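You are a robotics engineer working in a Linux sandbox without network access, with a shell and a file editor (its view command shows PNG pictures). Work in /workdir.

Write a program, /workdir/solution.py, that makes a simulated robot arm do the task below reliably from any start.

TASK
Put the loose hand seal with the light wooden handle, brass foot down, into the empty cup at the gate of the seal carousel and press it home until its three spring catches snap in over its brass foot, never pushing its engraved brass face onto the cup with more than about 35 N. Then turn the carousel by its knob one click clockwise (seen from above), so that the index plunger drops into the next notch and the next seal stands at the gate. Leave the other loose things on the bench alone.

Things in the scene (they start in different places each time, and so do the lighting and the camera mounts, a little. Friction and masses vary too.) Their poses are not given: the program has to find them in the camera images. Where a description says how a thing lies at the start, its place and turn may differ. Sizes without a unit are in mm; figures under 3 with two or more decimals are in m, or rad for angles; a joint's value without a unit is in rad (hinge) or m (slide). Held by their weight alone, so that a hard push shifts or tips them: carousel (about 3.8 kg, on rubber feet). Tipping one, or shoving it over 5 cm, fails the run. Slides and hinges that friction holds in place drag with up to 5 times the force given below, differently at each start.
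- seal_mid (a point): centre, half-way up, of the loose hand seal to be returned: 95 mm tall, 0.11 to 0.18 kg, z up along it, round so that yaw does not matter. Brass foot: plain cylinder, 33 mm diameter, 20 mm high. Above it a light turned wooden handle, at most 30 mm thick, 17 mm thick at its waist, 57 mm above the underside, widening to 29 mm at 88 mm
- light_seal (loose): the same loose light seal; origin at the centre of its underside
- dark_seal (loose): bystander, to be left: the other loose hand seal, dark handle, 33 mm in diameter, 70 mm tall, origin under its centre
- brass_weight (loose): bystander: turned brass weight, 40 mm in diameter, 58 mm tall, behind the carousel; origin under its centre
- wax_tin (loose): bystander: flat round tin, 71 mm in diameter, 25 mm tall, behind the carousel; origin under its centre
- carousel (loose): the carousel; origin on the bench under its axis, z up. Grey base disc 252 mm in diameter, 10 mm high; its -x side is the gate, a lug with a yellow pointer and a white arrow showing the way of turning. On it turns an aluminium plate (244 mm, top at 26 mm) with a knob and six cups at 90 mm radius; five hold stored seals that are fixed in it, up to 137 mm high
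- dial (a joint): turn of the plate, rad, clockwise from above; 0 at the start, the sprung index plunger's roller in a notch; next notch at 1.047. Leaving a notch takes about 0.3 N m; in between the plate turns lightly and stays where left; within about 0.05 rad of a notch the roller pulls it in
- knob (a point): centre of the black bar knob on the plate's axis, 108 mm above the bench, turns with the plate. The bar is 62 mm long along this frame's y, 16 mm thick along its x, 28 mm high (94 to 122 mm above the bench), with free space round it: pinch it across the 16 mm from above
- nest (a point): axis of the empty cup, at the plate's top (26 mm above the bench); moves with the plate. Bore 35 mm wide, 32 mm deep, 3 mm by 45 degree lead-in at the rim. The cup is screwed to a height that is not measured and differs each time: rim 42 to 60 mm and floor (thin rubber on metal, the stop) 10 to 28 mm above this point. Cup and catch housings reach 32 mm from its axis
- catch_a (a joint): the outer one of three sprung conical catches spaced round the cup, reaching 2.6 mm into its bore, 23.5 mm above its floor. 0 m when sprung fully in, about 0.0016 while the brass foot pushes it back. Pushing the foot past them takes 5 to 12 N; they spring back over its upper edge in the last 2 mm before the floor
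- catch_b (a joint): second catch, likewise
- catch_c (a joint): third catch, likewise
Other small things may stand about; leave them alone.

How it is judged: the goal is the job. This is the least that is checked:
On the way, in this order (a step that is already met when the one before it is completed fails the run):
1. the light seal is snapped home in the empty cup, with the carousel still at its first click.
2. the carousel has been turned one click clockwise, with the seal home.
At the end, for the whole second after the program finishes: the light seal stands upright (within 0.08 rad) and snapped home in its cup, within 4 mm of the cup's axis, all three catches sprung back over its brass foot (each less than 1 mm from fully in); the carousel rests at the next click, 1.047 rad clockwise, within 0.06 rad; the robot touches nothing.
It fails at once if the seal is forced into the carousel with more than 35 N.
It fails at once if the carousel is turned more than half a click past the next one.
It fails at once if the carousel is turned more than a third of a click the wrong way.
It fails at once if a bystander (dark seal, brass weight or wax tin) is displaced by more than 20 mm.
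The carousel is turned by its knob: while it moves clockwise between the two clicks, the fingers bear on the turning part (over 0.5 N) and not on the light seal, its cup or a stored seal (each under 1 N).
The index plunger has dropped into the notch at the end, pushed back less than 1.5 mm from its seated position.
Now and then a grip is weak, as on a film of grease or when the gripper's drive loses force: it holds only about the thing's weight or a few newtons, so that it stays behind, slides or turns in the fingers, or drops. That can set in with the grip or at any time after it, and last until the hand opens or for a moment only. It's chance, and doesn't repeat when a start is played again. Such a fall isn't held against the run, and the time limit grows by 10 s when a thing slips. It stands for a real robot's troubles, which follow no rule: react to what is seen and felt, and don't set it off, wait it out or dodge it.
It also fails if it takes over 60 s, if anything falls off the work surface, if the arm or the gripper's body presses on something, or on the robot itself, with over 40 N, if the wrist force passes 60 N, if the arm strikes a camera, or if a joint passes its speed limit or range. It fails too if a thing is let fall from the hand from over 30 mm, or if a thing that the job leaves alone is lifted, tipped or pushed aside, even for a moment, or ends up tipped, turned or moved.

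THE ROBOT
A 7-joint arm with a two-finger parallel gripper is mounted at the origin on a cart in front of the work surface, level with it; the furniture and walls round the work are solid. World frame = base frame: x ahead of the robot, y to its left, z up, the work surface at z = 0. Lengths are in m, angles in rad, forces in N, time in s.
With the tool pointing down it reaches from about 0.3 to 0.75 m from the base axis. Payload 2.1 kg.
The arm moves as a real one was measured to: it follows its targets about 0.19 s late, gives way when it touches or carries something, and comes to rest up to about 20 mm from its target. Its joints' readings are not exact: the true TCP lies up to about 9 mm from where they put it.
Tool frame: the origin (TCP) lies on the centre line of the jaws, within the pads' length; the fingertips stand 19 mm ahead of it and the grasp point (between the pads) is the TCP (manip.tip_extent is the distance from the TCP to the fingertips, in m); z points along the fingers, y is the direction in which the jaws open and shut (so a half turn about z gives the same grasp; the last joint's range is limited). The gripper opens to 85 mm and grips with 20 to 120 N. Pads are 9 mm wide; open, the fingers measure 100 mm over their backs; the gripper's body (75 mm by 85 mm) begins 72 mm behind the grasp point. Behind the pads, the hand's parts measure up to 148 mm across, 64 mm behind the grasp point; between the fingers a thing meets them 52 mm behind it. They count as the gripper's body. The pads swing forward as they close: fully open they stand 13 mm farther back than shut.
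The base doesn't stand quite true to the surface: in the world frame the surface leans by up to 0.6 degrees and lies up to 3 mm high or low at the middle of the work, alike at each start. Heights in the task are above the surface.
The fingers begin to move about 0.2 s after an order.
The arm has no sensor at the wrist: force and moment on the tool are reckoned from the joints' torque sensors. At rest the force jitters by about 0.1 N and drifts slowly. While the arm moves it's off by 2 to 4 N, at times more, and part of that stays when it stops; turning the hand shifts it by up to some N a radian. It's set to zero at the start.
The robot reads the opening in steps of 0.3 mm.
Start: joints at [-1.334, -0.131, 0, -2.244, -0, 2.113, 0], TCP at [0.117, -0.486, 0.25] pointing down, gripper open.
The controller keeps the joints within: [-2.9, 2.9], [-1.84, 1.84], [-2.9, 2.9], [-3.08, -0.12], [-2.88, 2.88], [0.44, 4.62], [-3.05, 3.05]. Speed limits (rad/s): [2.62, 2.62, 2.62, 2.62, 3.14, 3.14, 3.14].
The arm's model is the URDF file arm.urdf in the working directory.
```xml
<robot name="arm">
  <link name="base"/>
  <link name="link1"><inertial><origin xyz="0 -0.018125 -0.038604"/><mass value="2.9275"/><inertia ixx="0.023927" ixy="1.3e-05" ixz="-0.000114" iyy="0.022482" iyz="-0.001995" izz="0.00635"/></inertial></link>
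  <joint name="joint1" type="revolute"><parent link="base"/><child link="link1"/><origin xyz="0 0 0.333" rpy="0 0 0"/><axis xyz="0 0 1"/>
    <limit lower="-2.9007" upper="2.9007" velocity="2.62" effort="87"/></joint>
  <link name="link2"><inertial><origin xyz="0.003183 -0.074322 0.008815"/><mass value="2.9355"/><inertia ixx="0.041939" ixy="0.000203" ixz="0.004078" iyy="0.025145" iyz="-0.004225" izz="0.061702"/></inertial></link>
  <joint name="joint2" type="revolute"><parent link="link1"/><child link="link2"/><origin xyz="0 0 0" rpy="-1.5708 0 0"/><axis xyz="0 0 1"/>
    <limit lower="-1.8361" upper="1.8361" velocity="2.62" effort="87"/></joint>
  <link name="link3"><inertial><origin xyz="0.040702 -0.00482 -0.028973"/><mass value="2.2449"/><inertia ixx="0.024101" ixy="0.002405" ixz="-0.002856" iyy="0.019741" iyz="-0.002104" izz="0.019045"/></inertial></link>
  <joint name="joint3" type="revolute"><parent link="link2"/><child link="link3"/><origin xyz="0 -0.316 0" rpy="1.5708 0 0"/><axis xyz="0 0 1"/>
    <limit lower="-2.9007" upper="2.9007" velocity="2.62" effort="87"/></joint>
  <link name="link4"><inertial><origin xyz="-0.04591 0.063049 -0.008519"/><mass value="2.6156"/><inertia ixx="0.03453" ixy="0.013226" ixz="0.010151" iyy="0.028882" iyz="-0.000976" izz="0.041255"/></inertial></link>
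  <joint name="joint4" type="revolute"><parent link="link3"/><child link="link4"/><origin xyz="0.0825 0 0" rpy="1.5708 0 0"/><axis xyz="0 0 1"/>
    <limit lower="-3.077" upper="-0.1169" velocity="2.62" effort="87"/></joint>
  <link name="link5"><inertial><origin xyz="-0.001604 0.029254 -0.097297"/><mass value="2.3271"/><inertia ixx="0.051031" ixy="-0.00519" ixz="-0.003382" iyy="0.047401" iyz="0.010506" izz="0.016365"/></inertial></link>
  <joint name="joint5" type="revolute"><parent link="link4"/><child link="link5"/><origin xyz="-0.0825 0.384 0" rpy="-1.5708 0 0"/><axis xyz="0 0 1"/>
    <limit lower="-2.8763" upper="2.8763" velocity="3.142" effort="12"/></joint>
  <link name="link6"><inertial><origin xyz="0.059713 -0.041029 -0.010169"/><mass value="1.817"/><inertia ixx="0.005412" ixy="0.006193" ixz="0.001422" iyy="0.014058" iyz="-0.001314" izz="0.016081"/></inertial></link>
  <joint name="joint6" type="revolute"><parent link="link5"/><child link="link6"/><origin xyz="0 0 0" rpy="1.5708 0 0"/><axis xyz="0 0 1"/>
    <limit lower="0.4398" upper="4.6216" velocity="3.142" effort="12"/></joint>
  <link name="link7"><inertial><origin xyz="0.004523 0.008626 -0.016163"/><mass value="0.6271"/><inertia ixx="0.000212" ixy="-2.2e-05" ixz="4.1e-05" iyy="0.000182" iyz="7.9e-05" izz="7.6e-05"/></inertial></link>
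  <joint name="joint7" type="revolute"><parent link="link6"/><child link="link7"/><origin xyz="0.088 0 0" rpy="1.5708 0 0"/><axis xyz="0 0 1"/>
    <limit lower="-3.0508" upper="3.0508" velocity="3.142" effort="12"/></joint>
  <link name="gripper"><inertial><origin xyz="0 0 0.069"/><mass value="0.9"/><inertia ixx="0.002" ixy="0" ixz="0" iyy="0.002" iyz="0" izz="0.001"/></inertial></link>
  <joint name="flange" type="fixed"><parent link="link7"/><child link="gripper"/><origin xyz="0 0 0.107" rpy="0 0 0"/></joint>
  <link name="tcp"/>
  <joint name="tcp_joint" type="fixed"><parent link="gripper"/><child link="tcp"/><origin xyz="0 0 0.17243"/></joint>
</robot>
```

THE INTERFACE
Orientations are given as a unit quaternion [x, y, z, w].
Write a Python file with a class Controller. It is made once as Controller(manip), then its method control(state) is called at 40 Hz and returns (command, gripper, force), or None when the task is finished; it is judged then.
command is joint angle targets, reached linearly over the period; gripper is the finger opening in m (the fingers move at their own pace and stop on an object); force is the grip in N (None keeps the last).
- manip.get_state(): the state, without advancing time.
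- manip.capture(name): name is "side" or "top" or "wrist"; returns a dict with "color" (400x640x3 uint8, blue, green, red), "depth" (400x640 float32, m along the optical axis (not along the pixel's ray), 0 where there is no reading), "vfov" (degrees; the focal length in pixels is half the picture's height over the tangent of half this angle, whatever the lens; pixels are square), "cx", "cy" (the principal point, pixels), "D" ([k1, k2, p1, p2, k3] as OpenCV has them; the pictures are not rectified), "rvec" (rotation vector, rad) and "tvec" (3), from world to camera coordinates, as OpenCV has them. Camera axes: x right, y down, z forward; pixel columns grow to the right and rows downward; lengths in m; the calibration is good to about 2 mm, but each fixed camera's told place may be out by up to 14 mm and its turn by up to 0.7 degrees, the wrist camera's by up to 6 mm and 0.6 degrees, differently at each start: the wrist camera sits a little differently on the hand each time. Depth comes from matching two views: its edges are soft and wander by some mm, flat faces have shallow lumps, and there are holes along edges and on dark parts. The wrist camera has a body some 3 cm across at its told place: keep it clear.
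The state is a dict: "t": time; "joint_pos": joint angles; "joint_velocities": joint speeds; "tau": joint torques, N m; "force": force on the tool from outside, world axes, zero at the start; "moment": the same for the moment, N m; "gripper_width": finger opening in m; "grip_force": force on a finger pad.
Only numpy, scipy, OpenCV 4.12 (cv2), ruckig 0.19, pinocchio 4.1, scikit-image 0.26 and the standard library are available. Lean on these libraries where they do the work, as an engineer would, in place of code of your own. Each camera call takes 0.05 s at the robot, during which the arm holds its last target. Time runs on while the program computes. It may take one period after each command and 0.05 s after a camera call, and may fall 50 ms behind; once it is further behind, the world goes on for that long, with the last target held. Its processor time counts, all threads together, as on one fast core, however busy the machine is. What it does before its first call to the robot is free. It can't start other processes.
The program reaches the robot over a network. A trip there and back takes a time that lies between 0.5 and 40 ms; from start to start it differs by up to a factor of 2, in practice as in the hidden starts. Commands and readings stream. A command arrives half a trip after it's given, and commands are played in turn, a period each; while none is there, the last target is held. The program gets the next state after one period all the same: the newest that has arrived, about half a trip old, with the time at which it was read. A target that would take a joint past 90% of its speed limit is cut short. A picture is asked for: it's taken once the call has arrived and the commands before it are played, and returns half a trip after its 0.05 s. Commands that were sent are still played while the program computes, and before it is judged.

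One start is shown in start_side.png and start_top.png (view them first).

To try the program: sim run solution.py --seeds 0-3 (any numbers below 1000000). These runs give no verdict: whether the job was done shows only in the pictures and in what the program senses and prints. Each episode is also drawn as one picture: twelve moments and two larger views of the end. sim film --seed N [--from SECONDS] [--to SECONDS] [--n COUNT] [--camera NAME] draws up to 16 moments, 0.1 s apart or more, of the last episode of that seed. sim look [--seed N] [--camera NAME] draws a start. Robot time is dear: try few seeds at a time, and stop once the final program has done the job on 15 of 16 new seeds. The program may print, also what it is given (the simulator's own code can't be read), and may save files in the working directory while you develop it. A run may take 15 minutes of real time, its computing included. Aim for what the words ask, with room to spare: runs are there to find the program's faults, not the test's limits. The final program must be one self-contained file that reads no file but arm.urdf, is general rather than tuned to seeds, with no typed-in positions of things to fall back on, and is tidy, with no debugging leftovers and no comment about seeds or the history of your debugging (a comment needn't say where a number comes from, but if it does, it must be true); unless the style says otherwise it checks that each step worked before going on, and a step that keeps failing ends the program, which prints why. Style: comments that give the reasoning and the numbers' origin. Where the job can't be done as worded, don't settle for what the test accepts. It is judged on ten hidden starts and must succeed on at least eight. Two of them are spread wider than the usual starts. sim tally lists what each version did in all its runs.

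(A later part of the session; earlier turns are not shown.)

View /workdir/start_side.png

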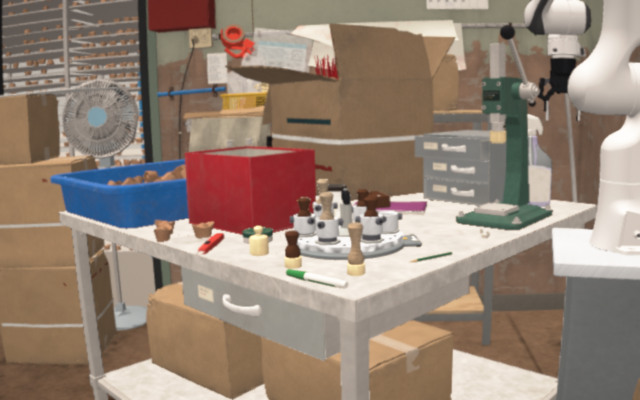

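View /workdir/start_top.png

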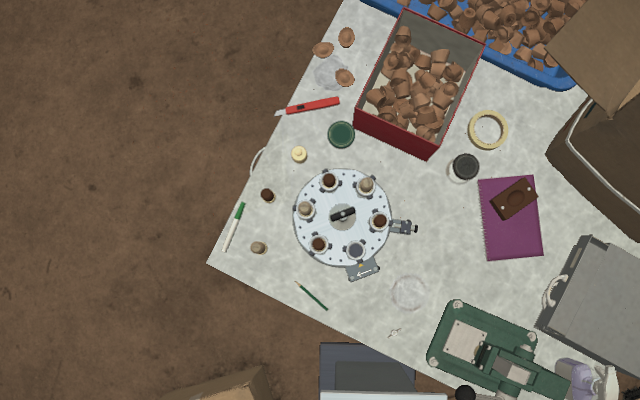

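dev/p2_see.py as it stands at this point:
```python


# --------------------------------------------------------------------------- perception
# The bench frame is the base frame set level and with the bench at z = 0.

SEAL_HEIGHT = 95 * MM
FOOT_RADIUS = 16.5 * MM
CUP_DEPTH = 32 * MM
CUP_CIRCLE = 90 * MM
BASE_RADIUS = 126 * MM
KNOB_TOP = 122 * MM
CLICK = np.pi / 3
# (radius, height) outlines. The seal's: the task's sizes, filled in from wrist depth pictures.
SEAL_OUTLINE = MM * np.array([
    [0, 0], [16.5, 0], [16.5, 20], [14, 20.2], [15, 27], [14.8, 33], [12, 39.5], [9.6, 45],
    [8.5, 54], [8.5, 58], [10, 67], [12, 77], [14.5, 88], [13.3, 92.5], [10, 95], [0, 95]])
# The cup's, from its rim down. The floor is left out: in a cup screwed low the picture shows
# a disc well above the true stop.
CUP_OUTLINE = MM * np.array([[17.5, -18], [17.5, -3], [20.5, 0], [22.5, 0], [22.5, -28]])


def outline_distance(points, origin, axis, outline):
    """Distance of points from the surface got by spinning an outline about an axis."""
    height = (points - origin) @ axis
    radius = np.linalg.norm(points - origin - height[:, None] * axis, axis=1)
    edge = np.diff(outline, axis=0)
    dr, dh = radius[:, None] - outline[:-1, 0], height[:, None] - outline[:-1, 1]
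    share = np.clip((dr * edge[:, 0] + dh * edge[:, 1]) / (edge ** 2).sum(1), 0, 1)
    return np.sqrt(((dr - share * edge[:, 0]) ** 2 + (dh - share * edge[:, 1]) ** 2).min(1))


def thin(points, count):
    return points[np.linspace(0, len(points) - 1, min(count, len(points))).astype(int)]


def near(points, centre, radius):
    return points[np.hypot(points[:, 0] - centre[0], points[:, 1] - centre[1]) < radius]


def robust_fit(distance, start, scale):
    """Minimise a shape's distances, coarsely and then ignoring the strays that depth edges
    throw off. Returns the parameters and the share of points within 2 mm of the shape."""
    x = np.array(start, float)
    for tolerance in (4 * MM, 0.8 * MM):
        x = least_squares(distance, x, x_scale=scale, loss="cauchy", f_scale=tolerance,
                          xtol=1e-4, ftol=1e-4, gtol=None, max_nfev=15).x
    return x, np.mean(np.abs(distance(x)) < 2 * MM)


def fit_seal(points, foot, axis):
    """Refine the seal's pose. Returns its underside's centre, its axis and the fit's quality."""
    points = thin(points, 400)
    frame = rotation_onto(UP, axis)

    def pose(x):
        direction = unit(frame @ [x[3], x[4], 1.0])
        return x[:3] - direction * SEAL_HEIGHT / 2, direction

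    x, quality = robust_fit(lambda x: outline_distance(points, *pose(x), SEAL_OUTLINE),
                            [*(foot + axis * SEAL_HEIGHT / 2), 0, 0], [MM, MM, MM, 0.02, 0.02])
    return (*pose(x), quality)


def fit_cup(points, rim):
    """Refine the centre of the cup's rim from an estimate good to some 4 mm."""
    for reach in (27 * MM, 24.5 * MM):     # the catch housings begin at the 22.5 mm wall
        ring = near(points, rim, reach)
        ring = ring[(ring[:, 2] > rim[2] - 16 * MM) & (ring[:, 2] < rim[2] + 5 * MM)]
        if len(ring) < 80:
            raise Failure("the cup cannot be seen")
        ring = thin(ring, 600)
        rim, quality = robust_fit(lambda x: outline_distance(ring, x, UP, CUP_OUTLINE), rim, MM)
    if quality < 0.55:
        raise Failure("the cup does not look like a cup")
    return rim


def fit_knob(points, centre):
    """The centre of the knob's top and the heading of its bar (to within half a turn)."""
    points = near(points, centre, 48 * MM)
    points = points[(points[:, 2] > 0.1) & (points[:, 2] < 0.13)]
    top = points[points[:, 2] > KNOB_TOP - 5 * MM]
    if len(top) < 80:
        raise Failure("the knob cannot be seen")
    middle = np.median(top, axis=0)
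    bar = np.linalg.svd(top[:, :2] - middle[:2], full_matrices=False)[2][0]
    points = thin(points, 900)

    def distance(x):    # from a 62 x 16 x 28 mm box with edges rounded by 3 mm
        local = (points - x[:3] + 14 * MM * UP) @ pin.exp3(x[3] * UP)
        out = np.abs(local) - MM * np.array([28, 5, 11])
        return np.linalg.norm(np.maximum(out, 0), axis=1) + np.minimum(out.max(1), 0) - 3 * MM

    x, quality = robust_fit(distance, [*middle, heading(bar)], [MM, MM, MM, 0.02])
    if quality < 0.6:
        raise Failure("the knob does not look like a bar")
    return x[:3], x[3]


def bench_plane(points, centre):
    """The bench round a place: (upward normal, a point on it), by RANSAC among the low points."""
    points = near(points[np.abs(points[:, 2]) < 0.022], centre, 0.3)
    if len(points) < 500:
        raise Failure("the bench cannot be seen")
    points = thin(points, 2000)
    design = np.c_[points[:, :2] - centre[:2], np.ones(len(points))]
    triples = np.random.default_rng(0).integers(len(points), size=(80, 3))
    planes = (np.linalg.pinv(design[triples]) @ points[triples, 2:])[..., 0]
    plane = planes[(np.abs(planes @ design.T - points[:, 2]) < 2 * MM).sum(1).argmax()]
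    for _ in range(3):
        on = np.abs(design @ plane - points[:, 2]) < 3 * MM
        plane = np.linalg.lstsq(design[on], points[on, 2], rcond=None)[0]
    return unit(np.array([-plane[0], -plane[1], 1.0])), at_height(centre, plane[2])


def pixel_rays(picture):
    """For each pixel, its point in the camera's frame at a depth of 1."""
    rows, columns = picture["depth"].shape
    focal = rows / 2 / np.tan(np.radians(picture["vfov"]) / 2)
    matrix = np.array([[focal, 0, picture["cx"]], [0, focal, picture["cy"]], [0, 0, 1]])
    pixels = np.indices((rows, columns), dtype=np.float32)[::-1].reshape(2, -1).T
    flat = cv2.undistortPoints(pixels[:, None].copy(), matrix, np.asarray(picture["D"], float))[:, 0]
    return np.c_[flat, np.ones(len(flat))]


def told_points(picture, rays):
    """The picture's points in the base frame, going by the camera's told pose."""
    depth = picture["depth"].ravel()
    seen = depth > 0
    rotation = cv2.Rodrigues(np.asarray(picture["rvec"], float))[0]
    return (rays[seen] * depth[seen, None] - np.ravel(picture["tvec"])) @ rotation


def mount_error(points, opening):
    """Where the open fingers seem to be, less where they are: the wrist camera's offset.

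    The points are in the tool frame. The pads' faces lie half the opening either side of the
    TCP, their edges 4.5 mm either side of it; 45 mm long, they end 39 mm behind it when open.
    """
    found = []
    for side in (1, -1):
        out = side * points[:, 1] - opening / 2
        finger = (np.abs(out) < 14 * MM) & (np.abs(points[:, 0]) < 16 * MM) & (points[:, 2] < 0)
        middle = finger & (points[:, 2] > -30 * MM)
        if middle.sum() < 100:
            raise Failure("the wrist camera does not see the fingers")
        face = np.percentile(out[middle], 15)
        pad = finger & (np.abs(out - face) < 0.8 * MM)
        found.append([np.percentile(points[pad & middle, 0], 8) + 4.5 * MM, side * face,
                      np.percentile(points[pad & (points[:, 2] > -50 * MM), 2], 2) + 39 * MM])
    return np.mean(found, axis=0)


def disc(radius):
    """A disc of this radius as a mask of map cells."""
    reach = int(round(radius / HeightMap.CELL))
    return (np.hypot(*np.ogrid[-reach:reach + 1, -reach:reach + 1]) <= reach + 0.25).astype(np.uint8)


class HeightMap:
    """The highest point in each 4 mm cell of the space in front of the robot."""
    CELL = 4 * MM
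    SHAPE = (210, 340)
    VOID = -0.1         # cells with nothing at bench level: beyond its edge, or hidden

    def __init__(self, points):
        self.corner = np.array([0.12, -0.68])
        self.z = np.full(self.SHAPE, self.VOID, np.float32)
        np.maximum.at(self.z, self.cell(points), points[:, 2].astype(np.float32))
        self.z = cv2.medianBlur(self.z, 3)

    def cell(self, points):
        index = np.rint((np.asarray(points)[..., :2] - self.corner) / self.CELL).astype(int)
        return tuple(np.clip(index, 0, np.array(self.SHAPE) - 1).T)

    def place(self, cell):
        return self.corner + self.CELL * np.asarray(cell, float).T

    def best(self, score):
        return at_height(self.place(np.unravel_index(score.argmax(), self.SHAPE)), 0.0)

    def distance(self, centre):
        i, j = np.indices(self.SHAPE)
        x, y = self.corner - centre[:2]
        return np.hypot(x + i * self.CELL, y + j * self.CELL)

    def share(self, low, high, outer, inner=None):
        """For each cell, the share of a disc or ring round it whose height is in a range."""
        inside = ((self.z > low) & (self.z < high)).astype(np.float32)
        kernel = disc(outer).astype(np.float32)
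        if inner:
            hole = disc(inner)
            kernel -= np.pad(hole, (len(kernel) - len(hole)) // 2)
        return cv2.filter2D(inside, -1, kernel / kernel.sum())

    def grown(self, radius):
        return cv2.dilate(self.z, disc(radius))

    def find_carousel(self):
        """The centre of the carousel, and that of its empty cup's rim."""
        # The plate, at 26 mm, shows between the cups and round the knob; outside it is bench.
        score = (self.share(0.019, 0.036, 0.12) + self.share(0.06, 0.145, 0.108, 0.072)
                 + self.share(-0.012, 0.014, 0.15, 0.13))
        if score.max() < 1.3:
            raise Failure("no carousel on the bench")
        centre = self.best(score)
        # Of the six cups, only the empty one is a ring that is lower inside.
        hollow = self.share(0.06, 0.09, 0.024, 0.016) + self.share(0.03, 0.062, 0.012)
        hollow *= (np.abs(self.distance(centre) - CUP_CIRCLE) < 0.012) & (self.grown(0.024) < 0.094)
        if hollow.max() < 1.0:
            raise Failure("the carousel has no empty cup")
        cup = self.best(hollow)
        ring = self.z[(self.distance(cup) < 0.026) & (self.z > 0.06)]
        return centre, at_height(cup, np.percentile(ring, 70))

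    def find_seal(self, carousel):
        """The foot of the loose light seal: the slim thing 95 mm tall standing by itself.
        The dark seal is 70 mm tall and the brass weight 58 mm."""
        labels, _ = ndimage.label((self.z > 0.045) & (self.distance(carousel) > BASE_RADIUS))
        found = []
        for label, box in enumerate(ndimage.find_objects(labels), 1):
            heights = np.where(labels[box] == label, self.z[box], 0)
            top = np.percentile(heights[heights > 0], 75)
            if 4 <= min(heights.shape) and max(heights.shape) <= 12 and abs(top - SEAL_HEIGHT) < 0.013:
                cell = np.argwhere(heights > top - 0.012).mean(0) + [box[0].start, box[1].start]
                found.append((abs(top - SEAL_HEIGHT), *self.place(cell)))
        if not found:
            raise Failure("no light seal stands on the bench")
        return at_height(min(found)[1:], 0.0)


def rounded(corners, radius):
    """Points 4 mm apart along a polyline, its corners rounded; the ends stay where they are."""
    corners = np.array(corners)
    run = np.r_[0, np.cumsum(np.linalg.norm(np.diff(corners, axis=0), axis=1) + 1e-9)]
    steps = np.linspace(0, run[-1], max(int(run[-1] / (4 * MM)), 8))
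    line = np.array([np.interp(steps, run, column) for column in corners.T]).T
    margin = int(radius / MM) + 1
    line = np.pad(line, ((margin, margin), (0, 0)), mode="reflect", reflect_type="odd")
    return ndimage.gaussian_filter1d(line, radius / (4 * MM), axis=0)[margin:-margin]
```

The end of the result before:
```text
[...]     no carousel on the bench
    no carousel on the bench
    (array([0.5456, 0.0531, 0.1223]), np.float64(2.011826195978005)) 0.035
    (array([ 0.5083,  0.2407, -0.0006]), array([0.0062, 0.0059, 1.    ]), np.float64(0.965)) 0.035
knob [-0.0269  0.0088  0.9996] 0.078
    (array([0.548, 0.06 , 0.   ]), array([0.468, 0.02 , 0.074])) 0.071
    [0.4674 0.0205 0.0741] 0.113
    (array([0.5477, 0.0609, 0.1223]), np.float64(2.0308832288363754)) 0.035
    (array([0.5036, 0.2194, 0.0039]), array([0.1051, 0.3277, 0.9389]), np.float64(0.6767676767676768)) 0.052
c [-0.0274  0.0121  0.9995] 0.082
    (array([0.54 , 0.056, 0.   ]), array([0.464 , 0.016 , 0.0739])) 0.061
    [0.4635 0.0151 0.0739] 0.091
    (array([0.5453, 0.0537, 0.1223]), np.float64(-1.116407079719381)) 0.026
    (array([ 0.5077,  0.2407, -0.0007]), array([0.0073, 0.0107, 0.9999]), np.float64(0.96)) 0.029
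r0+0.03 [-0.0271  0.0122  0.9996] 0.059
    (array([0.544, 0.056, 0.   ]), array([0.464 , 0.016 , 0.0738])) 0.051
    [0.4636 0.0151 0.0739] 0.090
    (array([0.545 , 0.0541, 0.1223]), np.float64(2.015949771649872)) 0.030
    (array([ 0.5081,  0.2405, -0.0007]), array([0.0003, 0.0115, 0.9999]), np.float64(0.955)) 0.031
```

```bash
cd /workdir/dev; cat > p3_job.py <<'E'


# ------------------------------------------------------------------------------ the job

# The 45 mm pads reach from 51 to 96 mm up the seal: the head (88 mm) lies on them with 37 mm
# to slide before it is out, and at home the fingertips stay 19 mm above the cup's rim.
SEAL_GRIP_HEIGHT = 70 * MM
SEAL_OPENING = 52 * MM
SEAL_GRIP = 80.0
# The fingertips reach 23 mm down the bar, and the hand's links stay above the tallest seal.
KNOB_GRIP_HEIGHT = 118 * MM
KNOB_OPENING = 42 * MM
KNOB_GRIP = 110.0           # 9 mm pads then carry 1 N m, three times what a notch takes
PRESS_FORCE = 21.0          # between the catches' 12 N and the limit of 35; readings err by 4 N
PRESS_SPEED = 0.018         # at 1 N/mm the force grows by 2 N while an order is under way
BUMP_FORCE = 16.0
HOVER = 10 * MM             # foot above rim while lining up
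SAFE_HEIGHT = 0.2           # TCP height at which the empty hand clears every seal (149 mm)
SURVEY_HEIGHT = 0.28        # from here the wrist camera has the whole carousel in view
TRANSIT_HEIGHT = 0.46       # the hand passes outside the press, the forearm 0.1 m over its lever
ATTEMPTS = 5


class Controller:
    def __init__(self, manip):
        self.manip = manip
        self.arm = Arm()
        self.state = None
        self.opening, self.grip = 0.085, 40.0
        self.held_width = None          # finger opening when the present grip was taken
        self.level = np.eye(3)          # base frame to bench frame: a tilt of the hand ...
        self.bench_z = 0.0              # ... and a height
        self.job = self.run()

    def control(self, state):
        self.state = state
        try:
            next(self.job)
        except StopIteration:
            return None
        except Failure as failure:
            self.say(f"giving up: {failure}")
            return None
        return self.arm.command(state), self.opening, self.grip

    def say(self, text):
        print(f"[{self.state['t']:5.1f} s] {text}")

    def run(self):
        self.arm.q = np.array(self.state["joint_pos"])
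        self.survey_from_above()
        yield from self.go_to_carousel()
        yield from self.insist(self.return_seal, "returning the seal")
        yield from self.insist(self.index_carousel, "turning the carousel")
        self.say("done: the seal is home and the carousel stands at the next click")

    def insist(self, step, name):
        """Repeat a step, which begins by looking how things stand, until it has worked."""
        for _ in range(ATTEMPTS):
            try:
                return (yield from step())
            except Failure as failure:
                self.say(f"{name}: {failure}")
                yield from self.back_off()
        raise Failure(f"{name} failed {ATTEMPTS} times")

    # ---- moving

    def pose(self, q):
        position, rotation = self.arm.fk(np.asarray(q))
        return position - self.bench_z * UP, self.level @ rotation

    def joints_for(self, position, rotation, q, swing=None):
        return self.arm.ik(position + self.bench_z * UP, self.level.T @ rotation, q, swing)

    def plan(self, line, rotation, q):
        """Joint path from q along a line of points, the hand turning evenly on the way."""
        start = self.pose(q)[1]
        turn = pin.log3(rotation @ start.T)
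        length = np.linalg.norm(np.diff(line, axis=0), axis=1).sum()
        count = max(int(length / 0.012), int(np.linalg.norm(turn) / 0.08), 7)
        share = np.linspace(0, 1, count + 1)[1:]
        points = CubicSpline(np.linspace(0, 1, len(line)), line)(share)
        path, swing = [q], self.arm.swing(q)[0]
        for u, point in zip(share, points):
            # Short moves are the precise ones; they leave the elbow to go where it will.
            elbow = swing + (Arm.ELBOW_SWING - swing) * min(u * length / 0.2, 1) if length > 0.1 else None
            path.append(self.joints_for(point, pin.exp3(u * turn) @ start, path[-1], elbow))
        return np.array(path), length

    def move(self, *corners, rotation=None, speed=0.35, rounding=8 * MM, guarded=True):
        """Take the TCP through the corners; stop on a bump or if the held thing is lost."""
        position, present = self.pose(self.arm.q)
        line = rounded([position, *corners], rounding)
        path, length = self.plan(line, present if rotation is None else rotation, self.arm.q)
        recent = deque([np.array(self.state["force"])], maxlen=40)
        for self.arm.q in self.arm.timed(path, length, speed):
            yield
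            # The force reading drifts as the arm turns, so it is compared with a second ago.
            recent.append(np.array(self.state["force"]))
            if guarded and np.linalg.norm(recent[-1] - recent[0]) > BUMP_FORCE:
                raise Failure("the hand ran into something")
            if guarded and self.held_width is not None and not self.holding():
                raise Failure("the seal slipped out of the fingers")

    def wait(self, seconds):
        for _ in range(int(round(seconds / DT))):
            yield

    def settle(self, tolerance=1.5 * MM):
        """Wait until the hand has come to rest at its target, or as near as it will get."""
        yield from self.wait(Arm.LAG + DT)
        for _ in range(24):
            jac = self.arm.jacobian(self.arm.q, self.arm.tcp)[:3]
            if (np.linalg.norm(jac @ self.arm.error) < tolerance
                    and np.linalg.norm(jac @ self.state["joint_velocities"]) < 0.01):
                return
            yield

    def relax(self):
        """Make the place where the arm is its target, so that it stops pushing."""
        self.arm.q = np.array(self.state["joint_pos"])
        self.arm.history.clear()
        self.arm.pressing = False

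    def close(self, force, thickness):
        """Close the fingers on a thing and check that it is as thick as expected."""
        self.opening, self.grip = 0.0, force
        self.arm.touching = True
        yield from self.wait(0.3)
        widths = deque(maxlen=5)
        for _ in range(60):
            widths.append(self.state["gripper_width"])
            if len(widths) == 5 and np.ptp(widths) < 0.5 * MM and widths[-1] < thickness + 6 * MM:
                break
            yield
        self.held_width = widths[-1]
        if abs(self.held_width - thickness) > 6 * MM:
            raise Failure(f"the fingers closed on {self.held_width / MM:.0f} mm, not {thickness / MM:.0f}")

    def holding(self):
        return self.state["gripper_width"] > self.held_width - 8 * MM

    def open(self, opening):
        self.opening, self.held_width = opening, None
        for _ in range(60):
            if self.state["gripper_width"] > opening - 3 * MM:
                break
            yield
        self.arm.touching = False

    def rise(self, height):
        position = self.pose(self.arm.q)[0]
        if position[2] < height - 2 * MM:
            yield from self.move(at_height(position, height), guarded=False)

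    def back_off(self):
        """After a failed step: let go, without dropping anything, and get clear."""
        self.relax()
        if self.carrying and self.holding():
            yield from self.set_down()
        self.carrying = False
        yield from self.open(max(self.opening, SEAL_OPENING))
        yield from self.rise(SAFE_HEIGHT)

    # ---- looking

    def survey_from_above(self):
        """Map the bench with the top camera, and learn how the wrist camera sits on the hand."""
        picture = self.manip.capture("top")
        points = told_points(picture, pixel_rays(picture))
        normal, origin = bench_plane(points, np.array([0.52, 0.0, 0.0]))    # middle of the arm's reach
        self.map = HeightMap((points - origin) @ rotation_onto(normal, UP).T + at_height(origin, 0))
        self.centre, self.rim = self.map.find_carousel()
        self.foot = self.map.find_seal(self.centre)
        self.map.z[self.map.distance(self.foot) < 0.027] = 0.0     # the map keeps what stays put
        self.carrying = False

        picture = self.manip.capture("wrist")
        self.rays = pixel_rays(picture)
        self.tcp_in_camera = self.camera_pose(picture).inverse() * pin.SE3(
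            *self.arm.fk(np.array(self.state["joint_pos"]))[::-1])
        self.mount_error = None

    @staticmethod
    def camera_pose(picture):
        rotation = cv2.Rodrigues(np.asarray(picture["rvec"], float))[0]
        return pin.SE3(rotation, np.array(picture["tvec"], float).ravel()).inverse()

    def look(self, tolerance=4 * MM):
        """A wrist picture's points in the bench frame, the hand itself left out, and the hand's
        pose. The bench in the picture sets the frame level afresh: joint errors tilt the hand
        by a degree or two, differently from place to place."""
        yield from self.settle(tolerance)
        picture = self.manip.capture("wrist")
        depth, opening = picture["depth"].ravel(), self.state["gripper_width"]
        seen = (depth > 0) & (depth < 0.75)
        points = (self.rays[seen] * depth[seen, None] - self.tcp_in_camera.translation) @ self.tcp_in_camera.rotation
        if self.mount_error is None:
            self.mount_error = mount_error(points, opening)
        points -= self.mount_error
        x, y, z = points.T
        fingers = (z < 26 * MM) & (np.abs(x) < 16 * MM) & (np.abs(np.abs(y) - opening / 2 - 10 * MM) < 12 * MM)
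        points = points[(z > -36 * MM) & ~fingers]

        hand = self.camera_pose(picture) * self.tcp_in_camera
        position, rotation = hand.translation - self.bench_z * UP, self.level @ hand.rotation
        normal, origin = bench_plane(points[::5] @ rotation.T + position, position)
        self.level = rotation_onto(normal, UP) @ self.level
        self.bench_z += origin[2]
        position, rotation = position - origin[2] * UP, self.level @ hand.rotation
        return points @ rotation.T + position, position, rotation

    def pick_out_seal(self, points):
        """The seal's foot and axis, however it stands or lies: it is what the map lacks."""
        points = near(points[(points[:, 2] > 6 * MM) & (points[:, 2] < 0.19)], self.foot, 0.3)
        known = np.maximum(self.map.grown(14 * MM), 0)
        new = points[points[:, 2] > known[self.map.cell(points)] + 9 * MM]
        density = np.zeros(HeightMap.SHAPE)
        np.add.at(density, self.map.cell(new), 1)
        labels = ndimage.label(density >= 3, np.ones((3, 3)))[0][self.map.cell(new)]
        sizes = np.bincount(labels, minlength=2)[1:]
        for label in np.argsort(-sizes)[:3]:
            if sizes[label] < 150:
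                break
            blob = new[labels == label + 1]
            top = blob[blob[:, 2] > np.percentile(blob[:, 2], 95) - 8 * MM].mean(0)
            fits = [fit_seal(blob, top - SEAL_HEIGHT * UP, UP)] if top[2] > 0.08 else []
            if not fits or fits[0][2] < 0.85:
                middle = blob.mean(0) - 8 * MM * UP
                length = np.linalg.svd(blob - blob.mean(0), full_matrices=False)[2][0]
                fits += [fit_seal(blob, middle - axis * SEAL_HEIGHT / 2, axis) for axis in (length, -length)]
            foot, axis, quality = max(fits, key=lambda fit: fit[2])
            if quality > 0.75:
                return foot, axis
        return None

    def seal_in_hand(self, points, position, rotation):
        """The held seal's foot and axis; it may have slid or turned since it was gripped."""
        x, y, z = ((points - position) @ rotation).T
        held = points[(np.abs(y) < 19 * MM) & (np.hypot(x, z) < 0.115) & (points[:, 2] > 4 * MM)]
        held = held[held[:, 2] > self.map.grown(10 * MM)[self.map.cell(held)] + 4 * MM]
        if len(held) > 300:
            head = position + rotation @ self.head_in_hand
            body = held[np.linalg.norm(held - head, axis=1) > 0.03]
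            for axis in (rotation @ self.axis_in_hand, unit(head - np.median(body, axis=0)) if len(body) else UP):
                foot, axis, quality = fit_seal(held, head - 88 * MM * axis, axis)
                if quality > 0.75:
                    self.note_grip(foot, axis, position, rotation)
                    return foot, axis
        raise Failure("the seal is not where it should be in the fingers")

    def note_grip(self, foot, axis, position, rotation):
        self.axis_in_hand = rotation.T @ axis
        self.foot_in_hand = rotation.T @ (foot - position)
        self.head_in_hand = self.foot_in_hand + 88 * MM * self.axis_in_hand

    # ---- the way there

    def go_to_carousel(self):
        """Up, round over the clutter and down; then measure the carousel with the wrist camera."""
        start, rotation = self.pose(self.arm.q)
        reach = np.hypot(*start[:2])
        arc = [at_height(reach * along(a), TRANSIT_HEIGHT) for a in np.linspace(heading(start), heading(self.centre), 8)]
        # With the tool's x axis pointing from cup to knob the camera looks in from the gate.
        self.gate_yaw = heading(self.centre - self.rim)
        yield from self.move(*arc[:-1], at_height(self.centre, TRANSIT_HEIGHT - 0.05),
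                             at_height(self.centre, SURVEY_HEIGHT),
                             rotation=pointing_down(self.gate_yaw), speed=0.8, rounding=0.04)
        points, _, _ = yield from self.look()
        centre, rim = HeightMap(points).find_carousel()
        rim = fit_cup(points, rim)
        centre, bar = fit_knob(points, centre)
        if abs(np.hypot(*(centre - rim)[:2]) - CUP_CIRCLE) > 5 * MM:
            raise Failure("cup and knob are not 90 mm apart")
        # The top camera's pose is out by up to 2 cm at the bench; shift its map to agree.
        shift = at_height(centre + rim - self.centre - self.rim, 0) / 2
        self.map.corner += shift[:2]
        self.foot += shift
        self.centre, self.rim, self.gate_yaw = centre, rim, heading(centre - rim)
        self.first_bar = self.gate_yaw + np.pi / 2 + wrap(2 * (bar - self.gate_yaw) - np.pi) / 2
        self.dial = 0.0
        self.say(f"carousel at {np.round(centre[:2], 3)}, rim {rim[2] / MM:.0f} mm high, "
                 f"seal at {np.round(self.foot[:2], 3)}")

    # ---- the seal

    def return_seal(self):
        foot, axis = yield from self.find_seal()
        if self.seated_depth(foot, axis) is None:
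            if axis[2] < np.cos(0.3):
                raise Failure("the seal is lying")
            yield from self.grip_seal(foot, axis, self.roomiest_yaw(foot))
            yield from self.carry_to_cup()
            yield from self.line_up()
        else:
            yield from self.grip_seal(foot, axis, self.gate_yaw)
        yield from self.press_home()
        yield from self.check_home()

    def seated_depth(self, foot, axis):
        """How deep the seal's foot is in the cup; None if it is not in it."""
        inside = np.hypot(*(foot - self.rim)[:2]) < 10 * MM and foot[2] < self.rim[2] and axis[2] > 0.95
        return self.rim[2] - foot[2] if inside else None

    def find_seal(self):
        """Look where the seal was last known to be, then from higher up."""
        for height in (SAFE_HEIGHT, SURVEY_HEIGHT + 0.04):
            yaw = self.gate_yaw if np.hypot(*(self.foot - self.centre)[:2]) < BASE_RADIUS else self.roomiest_yaw(self.foot)
            yield from self.move(at_height(self.foot, height), rotation=pointing_down(yaw), speed=0.5)
            points, _, _ = yield from self.look()
            found = self.pick_out_seal(points)
            if found:
                self.foot = found[0]
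                return found
        raise Failure("the seal is nowhere to be seen")

    def clearance(self, position, rotation, opening):
        """The least distance from the hand, as three boxes, to anything in the map."""
        cells = np.nonzero((self.map.distance(position) < 0.25) & (self.map.z > 0.012))
        tops = np.c_[self.map.place(cells), self.map.z[cells]]
        points = np.concatenate([tops * [1, 1, share] for share in (1, 0.75, 0.5)])
        local = np.abs((points - position) @ rotation - np.array([[0, 0, -10], [0, 0, -75], [-15, 0, -190]])[:, None] * MM)
        half = MM * np.array([[8, opening / 2 / MM + 14, 30], [20, 72, 35], [75, 50, 80]])  # fingers, links, wrist
        return np.linalg.norm(np.maximum(local - half[:, None], 0), axis=2).min(initial=1.0)

    def roomiest_yaw(self, foot):
        """The hand's heading for gripping a standing seal: as at the gate, unless that is tight."""
        position = foot + SEAL_GRIP_HEIGHT * UP
        return max((self.gate_yaw + turn for turn in np.radians(np.arange(-90, 91, 15))),
                   key=lambda yaw: min(self.clearance(position, pointing_down(yaw), SEAL_OPENING), 22 * MM)
                   - 3 * MM * abs(yaw - self.gate_yaw))

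    def grip_seal(self, foot, axis, yaw):
        """Come down to just over the head, measure again from there, and take hold."""
        self.opening = SEAL_OPENING
        rotation = pointing_down(yaw)
        yield from self.move(foot + SEAL_HEIGHT * axis + 27 * MM * UP, rotation=rotation)
        points, _, _ = yield from self.look()
        found = self.pick_out_seal(points)
        if not found or np.linalg.norm(found[0] - foot) > 15 * MM:
            raise Failure("the seal is not under the hand")
        foot, axis = found
        self.foot = foot
        position = foot + 88 * MM * axis - (88 * MM - SEAL_GRIP_HEIGHT) * UP
        yield from self.move(position + 42 * MM * UP, position, rotation=rotation, speed=0.15, rounding=4 * MM)
        yield from self.settle(1 * MM)
        yield from self.close(SEAL_GRIP, 29 * MM)
        self.note_grip(foot, axis, position, rotation)

    def route_to_cup(self, foot):
        """A path for the foot that keeps to the bench and 16 mm above whatever is under it,
        going round things rather than over them: a seal that slips should not fall far."""
        # Foot, fingertips and finger links: how far each reaches out, and how high above the foot.
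        need = np.max([self.map.grown(radius) - height for radius, height in
                       ((28 * MM, 0), (40 * MM, 48 * MM), (70 * MM, 105 * MM))], axis=0).clip(0) + 16 * MM
        bench = cv2.morphologyEx((self.map.z > -0.02).astype(np.uint8), cv2.MORPH_CLOSE, disc(0.03))
        brink = (1 - ndimage.distance_transform_edt(bench) * HeightMap.CELL / 0.06).clip(0)
        cost = 1 + 20 * brink + ((need - 16 * MM) / 0.03) ** 2
        cells = np.array(route_through_array(cost, self.map.cell(foot), self.map.cell(self.rim))[0]).T
        route = rounded(np.c_[self.map.place(cells), np.zeros(cells.shape[1])], 10 * MM)
        route[0], route[-1] = foot, self.rim
        heights = need[self.map.cell(route)]
        close = np.hypot(*(route - self.rim)[:, :2].T) < 12 * MM
        heights[close] = self.rim[2] + HOVER + 4 * MM
        # Climb and sink at a slope of 2.5, early enough to be up when an obstacle is reached.
        apart = np.abs(np.subtract.outer(*[np.arange(len(route))] * 2))
        route[:, 2] = (heights - 10 * MM * np.maximum(apart - 1, 0)).max(1)
        return route

    def carry_to_cup(self):
        self.arm.touching, self.carrying = False, True
        position, rotation = self.pose(self.arm.q)
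        yield from self.move(position + 18 * MM * UP, speed=0.1)
        foot, _ = self.seal_in_hand(*(yield from self.look()))
        if foot[2] < self.foot[2] + 10 * MM:
            raise Failure("the seal stayed behind")
        route = self.route_to_cup(foot)
        # Pause where the climb on to the carousel begins, to see that the grip has not shifted.
        low = np.flatnonzero(route[:, 2] < 36 * MM)
        pause = low[-1] if len(low) and low[-1] > 8 else 0
        if pause:
            yield from self.move_seal(route[:pause + 1], speed=0.25)
            self.seal_in_hand(*(yield from self.look()))
        yield from self.move_seal(route[pause:], speed=0.25)

    def move_seal(self, route, speed):
        """Take the held seal's foot along a route, ending upright with the hand as at the gate."""
        rotation = pointing_down(self.gate_yaw)
        rotation = rotation_onto(rotation @ self.axis_in_hand, UP) @ rotation
        try:
            yield from self.move(*(route - rotation @ self.foot_in_hand), rotation=rotation, speed=speed, rounding=4 * MM)
        finally:
            position, rotation = self.pose(self.state["joint_pos"])
            self.foot = position + rotation @ self.foot_in_hand

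    def line_up(self):
        """With foot and rim in one picture, correct until the foot is over the bore."""
        for _ in range(4):
            points, position, rotation = yield from self.look(1 * MM)
            foot, axis = self.seal_in_hand(points, position, rotation)
            self.rim = fit_cup(points[outline_distance_near(points, foot, axis)], self.rim)
            miss = np.hypot(*(foot - self.rim)[:2])
            self.say(f"foot {miss / MM:.1f} mm off the cup's axis, leaning {np.arccos(axis[2]):.3f} rad")
            yield from self.move_seal(np.array([self.rim + min(foot[2] - self.rim[2], HOVER - 2 * MM) * UP]), speed=0.08)
            # A small correction lands well within the lead-in; a large one is checked again.
            if miss < 2.5 * MM and axis[2] > np.cos(0.04):
                return (yield from self.settle(0.7 * MM))
        raise Failure("the seal will not line up with the cup")

    def press_home(self):
        """Lower the seal slowly, through the catches, until the floor pushes back."""
        position, rotation = self.pose(self.arm.q)
        forces = deque([self.state["force"][2]], maxlen=3)
        for _ in range(4):
            yield
            forces.append(self.state["force"][2])
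        zero = np.mean(forces)
        self.arm.pressing = True
        while True:
            position = position - PRESS_SPEED * DT * UP
            self.arm.q = self.joints_for(position, rotation, self.arm.q)
            yield
            forces.append(self.state["force"][2])
            push = np.mean(forces) - zero
            actual = self.pose(self.state["joint_pos"])[0]
            depth = self.rim[2] - (actual + rotation @ self.foot_in_hand)[2]
            self.arm.touching |= depth > -1 * MM
            self.carrying &= depth < 4 * MM         # from here on the cup holds it up
            if depth < 2 * MM and push > 10:
                raise Failure("the foot stands on the rim")
            # Past the cup's depth the fingers are sliding; 10 mm more and they are still 9 mm off
            # the rim. A target 35 mm below the hand means a push that the readings have missed.
            if push > PRESS_FORCE or depth > CUP_DEPTH + 10 * MM or actual[2] - position[2] > 35 * MM:
                break
        self.say(f"pressed with {push:.0f} N, {depth / MM:.1f} mm deep by the hand's travel")
        self.foot, self.carrying = self.rim - min(depth, CUP_DEPTH) * UP, False
        self.relax()
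        yield from self.wait(0.15)
        yield from self.open(SEAL_OPENING)

    def check_home(self):
        """The catches close in the last 2 mm, so the foot has to be seen to be on the floor."""
        yield from self.rise(self.foot[2] + SEAL_HEIGHT + 40 * MM)
        points, _, _ = yield from self.look()
        found = self.pick_out_seal(points)
        if not found:
            raise Failure("the seal is not in the cup")
        self.foot, axis = found
        self.rim = fit_cup(points[outline_distance_near(points, self.foot, axis)], self.rim)
        depth = self.seated_depth(self.foot, axis)
        if depth is None or depth < CUP_DEPTH - 1.5 * MM or axis[2] < np.cos(0.08):
            raise Failure(f"the seal is not home ({(self.rim[2] - self.foot[2]) / MM:.1f} mm deep)")
        self.say(f"the seal is home: {depth / MM:.1f} mm deep, leaning {np.arccos(axis[2]):.3f} rad")

    def set_down(self):
        position = self.pose(self.arm.q)[0]
        yield from self.move(position - max(self.foot[2], 0) * UP, speed=0.08, guarded=False)

    # ---- the knob

    def index_carousel(self):
        centre, bar = yield from self.measure_dial()
        if abs(self.dial - CLICK) > 0.03:
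            yield from self.turn_knob(centre, bar)
            yield from self.measure_dial()
        # Within 0.05 rad of a notch the roller pulls the plate in, so this close it has dropped.
        if abs(self.dial - CLICK) > 0.03:
            raise Failure(f"the plate stands at {self.dial:.2f} rad")

    def measure_dial(self):
        """Look at the knob with the jaws across it. Returns its top's centre and its heading."""
        self.opening = KNOB_OPENING
        position, rotation = self.pose(self.arm.q)
        over = at_height(self.centre, self.rim[2] - CUP_DEPTH + SEAL_HEIGHT + 38 * MM)
        corners = [over] if np.hypot(*(position - over)[:2]) < 0.02 else [at_height(position, max(position[2], over[2])), over]
        yield from self.move(*corners, rotation=pointing_down(self.first_bar - self.dial))
        points, _, _ = yield from self.look()
        self.centre, bar = fit_knob(points, self.centre)
        self.dial = CLICK / 2 + wrap(2 * (self.first_bar - bar - CLICK / 2)) / 2
        self.say(f"the plate is turned {self.dial:.3f} rad")
        return self.centre, self.first_bar - self.dial

    def turn_knob(self, centre, bar):
        """Pinch the bar at its middle and turn the last joint, which then lies on the plate's axis."""
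        position = at_height(centre, KNOB_GRIP_HEIGHT)
        yield from self.move(position + 32 * MM * UP, position, rotation=pointing_down(bar), speed=0.15, rounding=4 * MM)
        yield from self.settle(1 * MM)
        yield from self.close(KNOB_GRIP, 16 * MM)
        start, before = self.arm.q, self.dial
        turn = np.eye(7)[6] * (CLICK - before)     # with the hand pointing down, positive is clockwise
        steps = int((0.5 + 1.5 * abs(turn[6])) / DT)
        for u in np.linspace(0, 1, steps):
            self.arm.q = start + turn * u ** 2 * (3 - 2 * u)
            yield
            self.dial = before + self.state["joint_pos"][6] - start[6]
            # A bar that stays behind levers the pads apart.
            if self.state["gripper_width"] > self.held_width + 3 * MM:
                raise Failure("the knob is turning in the fingers")
            if abs(self.arm.error[6]) > 0.08:
                raise Failure("the plate is jammed")
        yield from self.wait(0.35)
        self.dial = CLICK
        yield from self.open(KNOB_OPENING)


def outline_distance_near(points, foot, axis):
    """Which points are not part of the seal."""
    height = (points - foot) @ axis
    return (height < -2 * MM) | (np.linalg.norm(points - foot - height[:, None] * axis, axis=1) > FOOT_RADIUS + 1.2 * MM)
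E
cat > dbg.py <<'E'


import pickle as _pk, os as _os, time as _tm
_Base = Controller
class _M:
    def __init__(s, m, o): s.m, s.o = m, o
    def capture(s, n):
        c = s.m.capture(n); c['state'] = s.o.state; c['name'] = n; s.o._caps.append(c); return c
    def __getattr__(s, k): return getattr(s.m, k)
class Controller(_Base):
    def __init__(s, m):
        s._caps, s._log, s._views = [], [], []
        super().__init__(_M(m, s))
    def look(s, *a):
        r = yield from super().look(*a)
        s._views.append((len(s._caps)-1, s.level.copy(), s.bench_z, r[1], r[2]))
        return r
    def control(s, st):
        try: r = super().control(st)
        except Exception:
            import traceback; print(traceback.format_exc()); r = None
        if r is None:
            print('mount', getattr(s,'mount_error',None), 'level', pin.log3(s.level))
            n = len([f for f in _os.listdir('/workdir/dev/logs')])
            print('log', n)
            _pk.dump(dict(caps=s._caps, log=s._log, views=s._views, mount=s.mount_error, map=(s.map.z, s.map.corner), rim=s.rim, centre=s.centre), open('/workdir/dev/logs/%03d.pkl' % n, 'wb'))
        else: s._log.append((st, s.arm.q.copy(), r[0], r[1], s.arm.error.copy(), s.arm.pressing))
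        return r
E
cat > build.sh <<'E'
cd /workdir/dev; cat p1_arm.py p2_see.py p3_job.py > ../solution.py; cat ../solution.py dbg.py > sol_dbg.py
E
mkdir -p logs; sh build.sh; cd ..; cat > dev/t2.py <<'E'
# offline kinematic check of the transit and work poses
import os;os.chdir('/workdir')
exec(open('solution.py').read())
np.set_printoptions(linewidth=220,precision=2,suppress=True)
for cx,cy,yaw in ((.55,.05,0),(.5,-.05,-.5),(.68,.15,.6),(.66,-.05,-.6),(.48,.15,.6)):
    c=Controller(None);c.arm.q=np.array([-1.334,-.131,0,-2.244,0,2.113,0]);c.state=dict(force=np.zeros(3),joint_pos=c.arm.q)
    c.centre=np.array([cx,cy,0]);c.rim=c.centre-.09*along(yaw)
    g=c.go_to_carousel();Q=[]
    c.look=lambda:1/0
    def drive(g,name):
        Q=[]
        try:
            for _ in g: Q.append(c.arm.q)
        except ZeroDivisionError: pass
        except Failure as e: print('FAIL',e)
        Q=np.array(Q);print(name,'T %.1f'%(len(Q)*DT),'min',Q.min(0),'max',Q.max(0),'v',abs(np.diff(Q,axis=0)).max(0)/DT,'a',abs(np.diff(Q,2,axis=0)).max()/DT**2)
    drive(g,'transit')
    for p,y in (([.68,.34,.2],yaw),([.68,.34,.07],yaw),(at_height(c.rim,.16),yaw),(at_height(c.centre,.18),yaw+np.pi/2)):
        drive(c.move(np.array(p),rotation=pointing_down(y)),'  mv')
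E
python dev/t2.py
```

```text
transit T 13.4 min [-2.47 -0.37  0.   -2.24  0.    1.53 -0.47] max [-1.33 -0.13  1.52 -1.74  0.35  2.11 -0.  ] v [0.45 0.15 0.33 0.26 0.17 0.27 0.22] a 3.112353520157995
  mv T 4.8 min [-2.14 -1.07  1.52 -2.    0.35  1.63 -0.16] max [-1.54 -0.32  2.29 -1.01  0.92  1.97  0.14] v [0.35 0.33 0.46 0.41 0.36 0.2  0.14] a 0.680597100480007
  mv T 0.9 min [-2.19 -1.08  2.01 -1.16  0.76  1.63  0.14] max [-2.13 -1.03  2.32 -1.01  0.92  1.94  0.15] v [0.14 0.19 0.75 0.39 0.51 0.68 0.06] a 4.302881980782302
  mv T 3.8 min [-2.2  -1.08  1.21 -2.46  0.39  1.94 -0.18] max [-1.11 -0.29  2.48 -1.16  0.77  2.33  0.15] v [0.91 0.46 1.06 0.66 0.29 0.27 0.19] a 1.3204699931602446
  mv T 1.5 min [-1.17 -0.3   1.21 -2.46 -0.36  2.21 -1.23] max [-1.1   0.3   1.27 -2.14  0.39  2.33 -0.18] v [0.18 0.87 0.15 0.41 1.13 0.23 1.16] a 2.831299192045122
transit T 12.1 min [-2.47 -0.37  0.   -2.24  0.    1.53 -0.39] max [-1.2  -0.13  1.07 -1.74  0.32  2.11  0.25] v [0.47 0.16 0.35 0.27 0.18 0.28 0.2 ] a 3.2912649858388927
  mv T 6.6 min [-2.14 -1.07  1.07 -2.18  0.32  1.63  0.15] max [-1.26 -0.31  2.29 -1.01  0.92  2.02  0.65] v [0.43 0.28 0.57 0.37 0.3  0.17 0.16] a 0.46340651045024817
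  mv T 0.9 min [-2.19 -1.08  2.01 -1.16  0.76  1.63  0.64] max [-2.13 -1.03  2.32 -1.01  0.92  1.94  0.65] v [0.14 0.19 0.75 0.39 0.51 0.68 0.06] a 4.303008781864292
  mv T 4.2 min [-2.2  -1.08  0.9  -2.59  0.39  1.94  0.19] max [-0.9  -0.29  2.48 -1.16  0.77  2.35  0.65] v [1.07 0.44 1.26 0.65 0.27 0.26 0.23] a 1.439099168070612
  mv T 1.8 min [-0.9  -0.36  0.75 -2.59  0.04  2.29 -1.2 ] max [-0.86 -0.05  0.9  -2.33  0.39  2.33  0.19] v [0.06 0.32 0.17 0.28 0.37 0.06 1.44] a 2.4875845955648397
transit T 15.5 min [-2.46 -0.81  0.   -2.24  0.    1.36 -0.66] max [-1.29 -0.13  2.18 -1.03  0.79  2.11 -0.  ] v [0.75 0.39 0.8  0.42 0.42 0.25 0.24] a 2.676901173902024
  mv T 1.7 min [-2.26 -1.07  2.01 -1.34  0.54  1.63 -0.66] max [-2.13 -0.67  2.21 -1.01  0.92  1.75 -0.46] v [0.13 0.5  0.43 0.43 0.55 0.23 0.24] a 2.1279963663545227
  mv T 0.9 min [-2.19 -1.08  2.01 -1.16  0.76  1.63 -0.46] max [-2.13 -1.03  2.32 -1.01  0.92  1.94 -0.45] v [0.14 0.19 0.75 0.39 0.51 0.68 0.06] a 4.304989572839445
  mv T 1.8 min [-2.24 -1.08  2.25 -1.92  0.43  1.94 -0.72] max [-2.17 -0.45  2.46 -1.16  0.77  2.17 -0.45] v [0.13 0.68 0.36 0.86 0.47 0.34 0.31] a 2.158656996338592
  mv T 1.8 min [-2.49 -0.59  2.25 -1.92  0.33  2.02 -2.14] max [-2.17 -0.45  2.59 -1.52  0.43  2.17 -0.72] v [0.34 0.15 0.35 0.41 0.1  0.16 1.48] a 2.5330021492095507
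transit T 13.3 min [-2.47 -0.57  0.   -2.24  0.    1.51 -0.35] max [-1.33 -0.13  2.15 -1.28  0.52  2.11  0.34] v [0.76 0.23 0.81 0.34 0.18 0.27 0.2 ] a 2.8905301327483808
  mv T 4.0 min [-2.44 -1.07  2.01 -1.55  0.45  1.63  0.26] max [-2.13 -0.53  2.27 -1.01  0.92  1.87  0.74] v [0.14 0.32 0.3  0.35 0.36 0.19 0.25] a 0.7641360583695799
  mv T 0.9 min [-2.19 -1.08  2.01 -1.16  0.76  1.63  0.74] max [-2.13 -1.03  2.32 -1.01  0.92  1.94  0.75] v [0.14 0.19 0.75 0.39 0.51 0.68 0.06] a 4.302513837726706
  mv T 2.4 min [-2.26 -1.08  2.14 -2.03  0.41  1.94  0.32] max [-2.19 -0.39  2.47 -1.16  0.77  2.22  0.75] v [0.1  0.58 0.39 0.77 0.39 0.32 0.37] a 1.518781050502582
  mv T 2.0 min [-2.66 -0.51  2.14 -2.03  0.35  2.08 -1.26] max [-2.2  -0.39  2.48 -1.69  0.41  2.21  0.32] v [0.42 0.11 0.31 0.32 0.06 0.12 1.48] a 2.291384338565505
transit T 14.6 min [-2.46 -0.37  0.   -2.24  0.    1.53 -0.57] max [-0.8  -0.13  1.08 -1.75  0.32  2.11 -0.  ] v [0.43 0.15 0.31 0.25 0.17 0.26 0.26] a 2.643946131462371
  mv T 4.8 min [-2.13 -1.07  1.08 -2.17  0.32  1.63 -0.54] max [-0.86 -0.31  2.29 -1.01  0.92  2.   -0.44] v [0.74 0.35 0.77 0.45 0.37 0.21 0.05] a 0.7035100269877858
  mv T 0.9 min [-2.19 -1.08  2.01 -1.16  0.76  1.63 -0.46] max [-2.13 -1.03  2.32 -1.01  0.92  1.94 -0.45] v [0.14 0.19 0.75 0.39 0.51 0.68 0.06] a 4.303239550942805
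  mv T 4.6 min [-2.2  -1.08  0.88 -2.61  0.39  1.94 -0.65] max [-0.62 -0.29  2.48 -1.16  0.77  2.35 -0.45] v [1.14 0.4  1.2  0.58 0.25 0.23 0.1 ] a 1.294341827991374
  mv T 1.6 min [-0.62 -0.37  0.82 -2.61  0.05  2.29 -1.9 ] max [-0.52 -0.05  0.88 -2.33  0.39  2.33 -0.65] v [0.13 0.37 0.09 0.32 0.4  0.07 1.44] a 2.803826573054024
```

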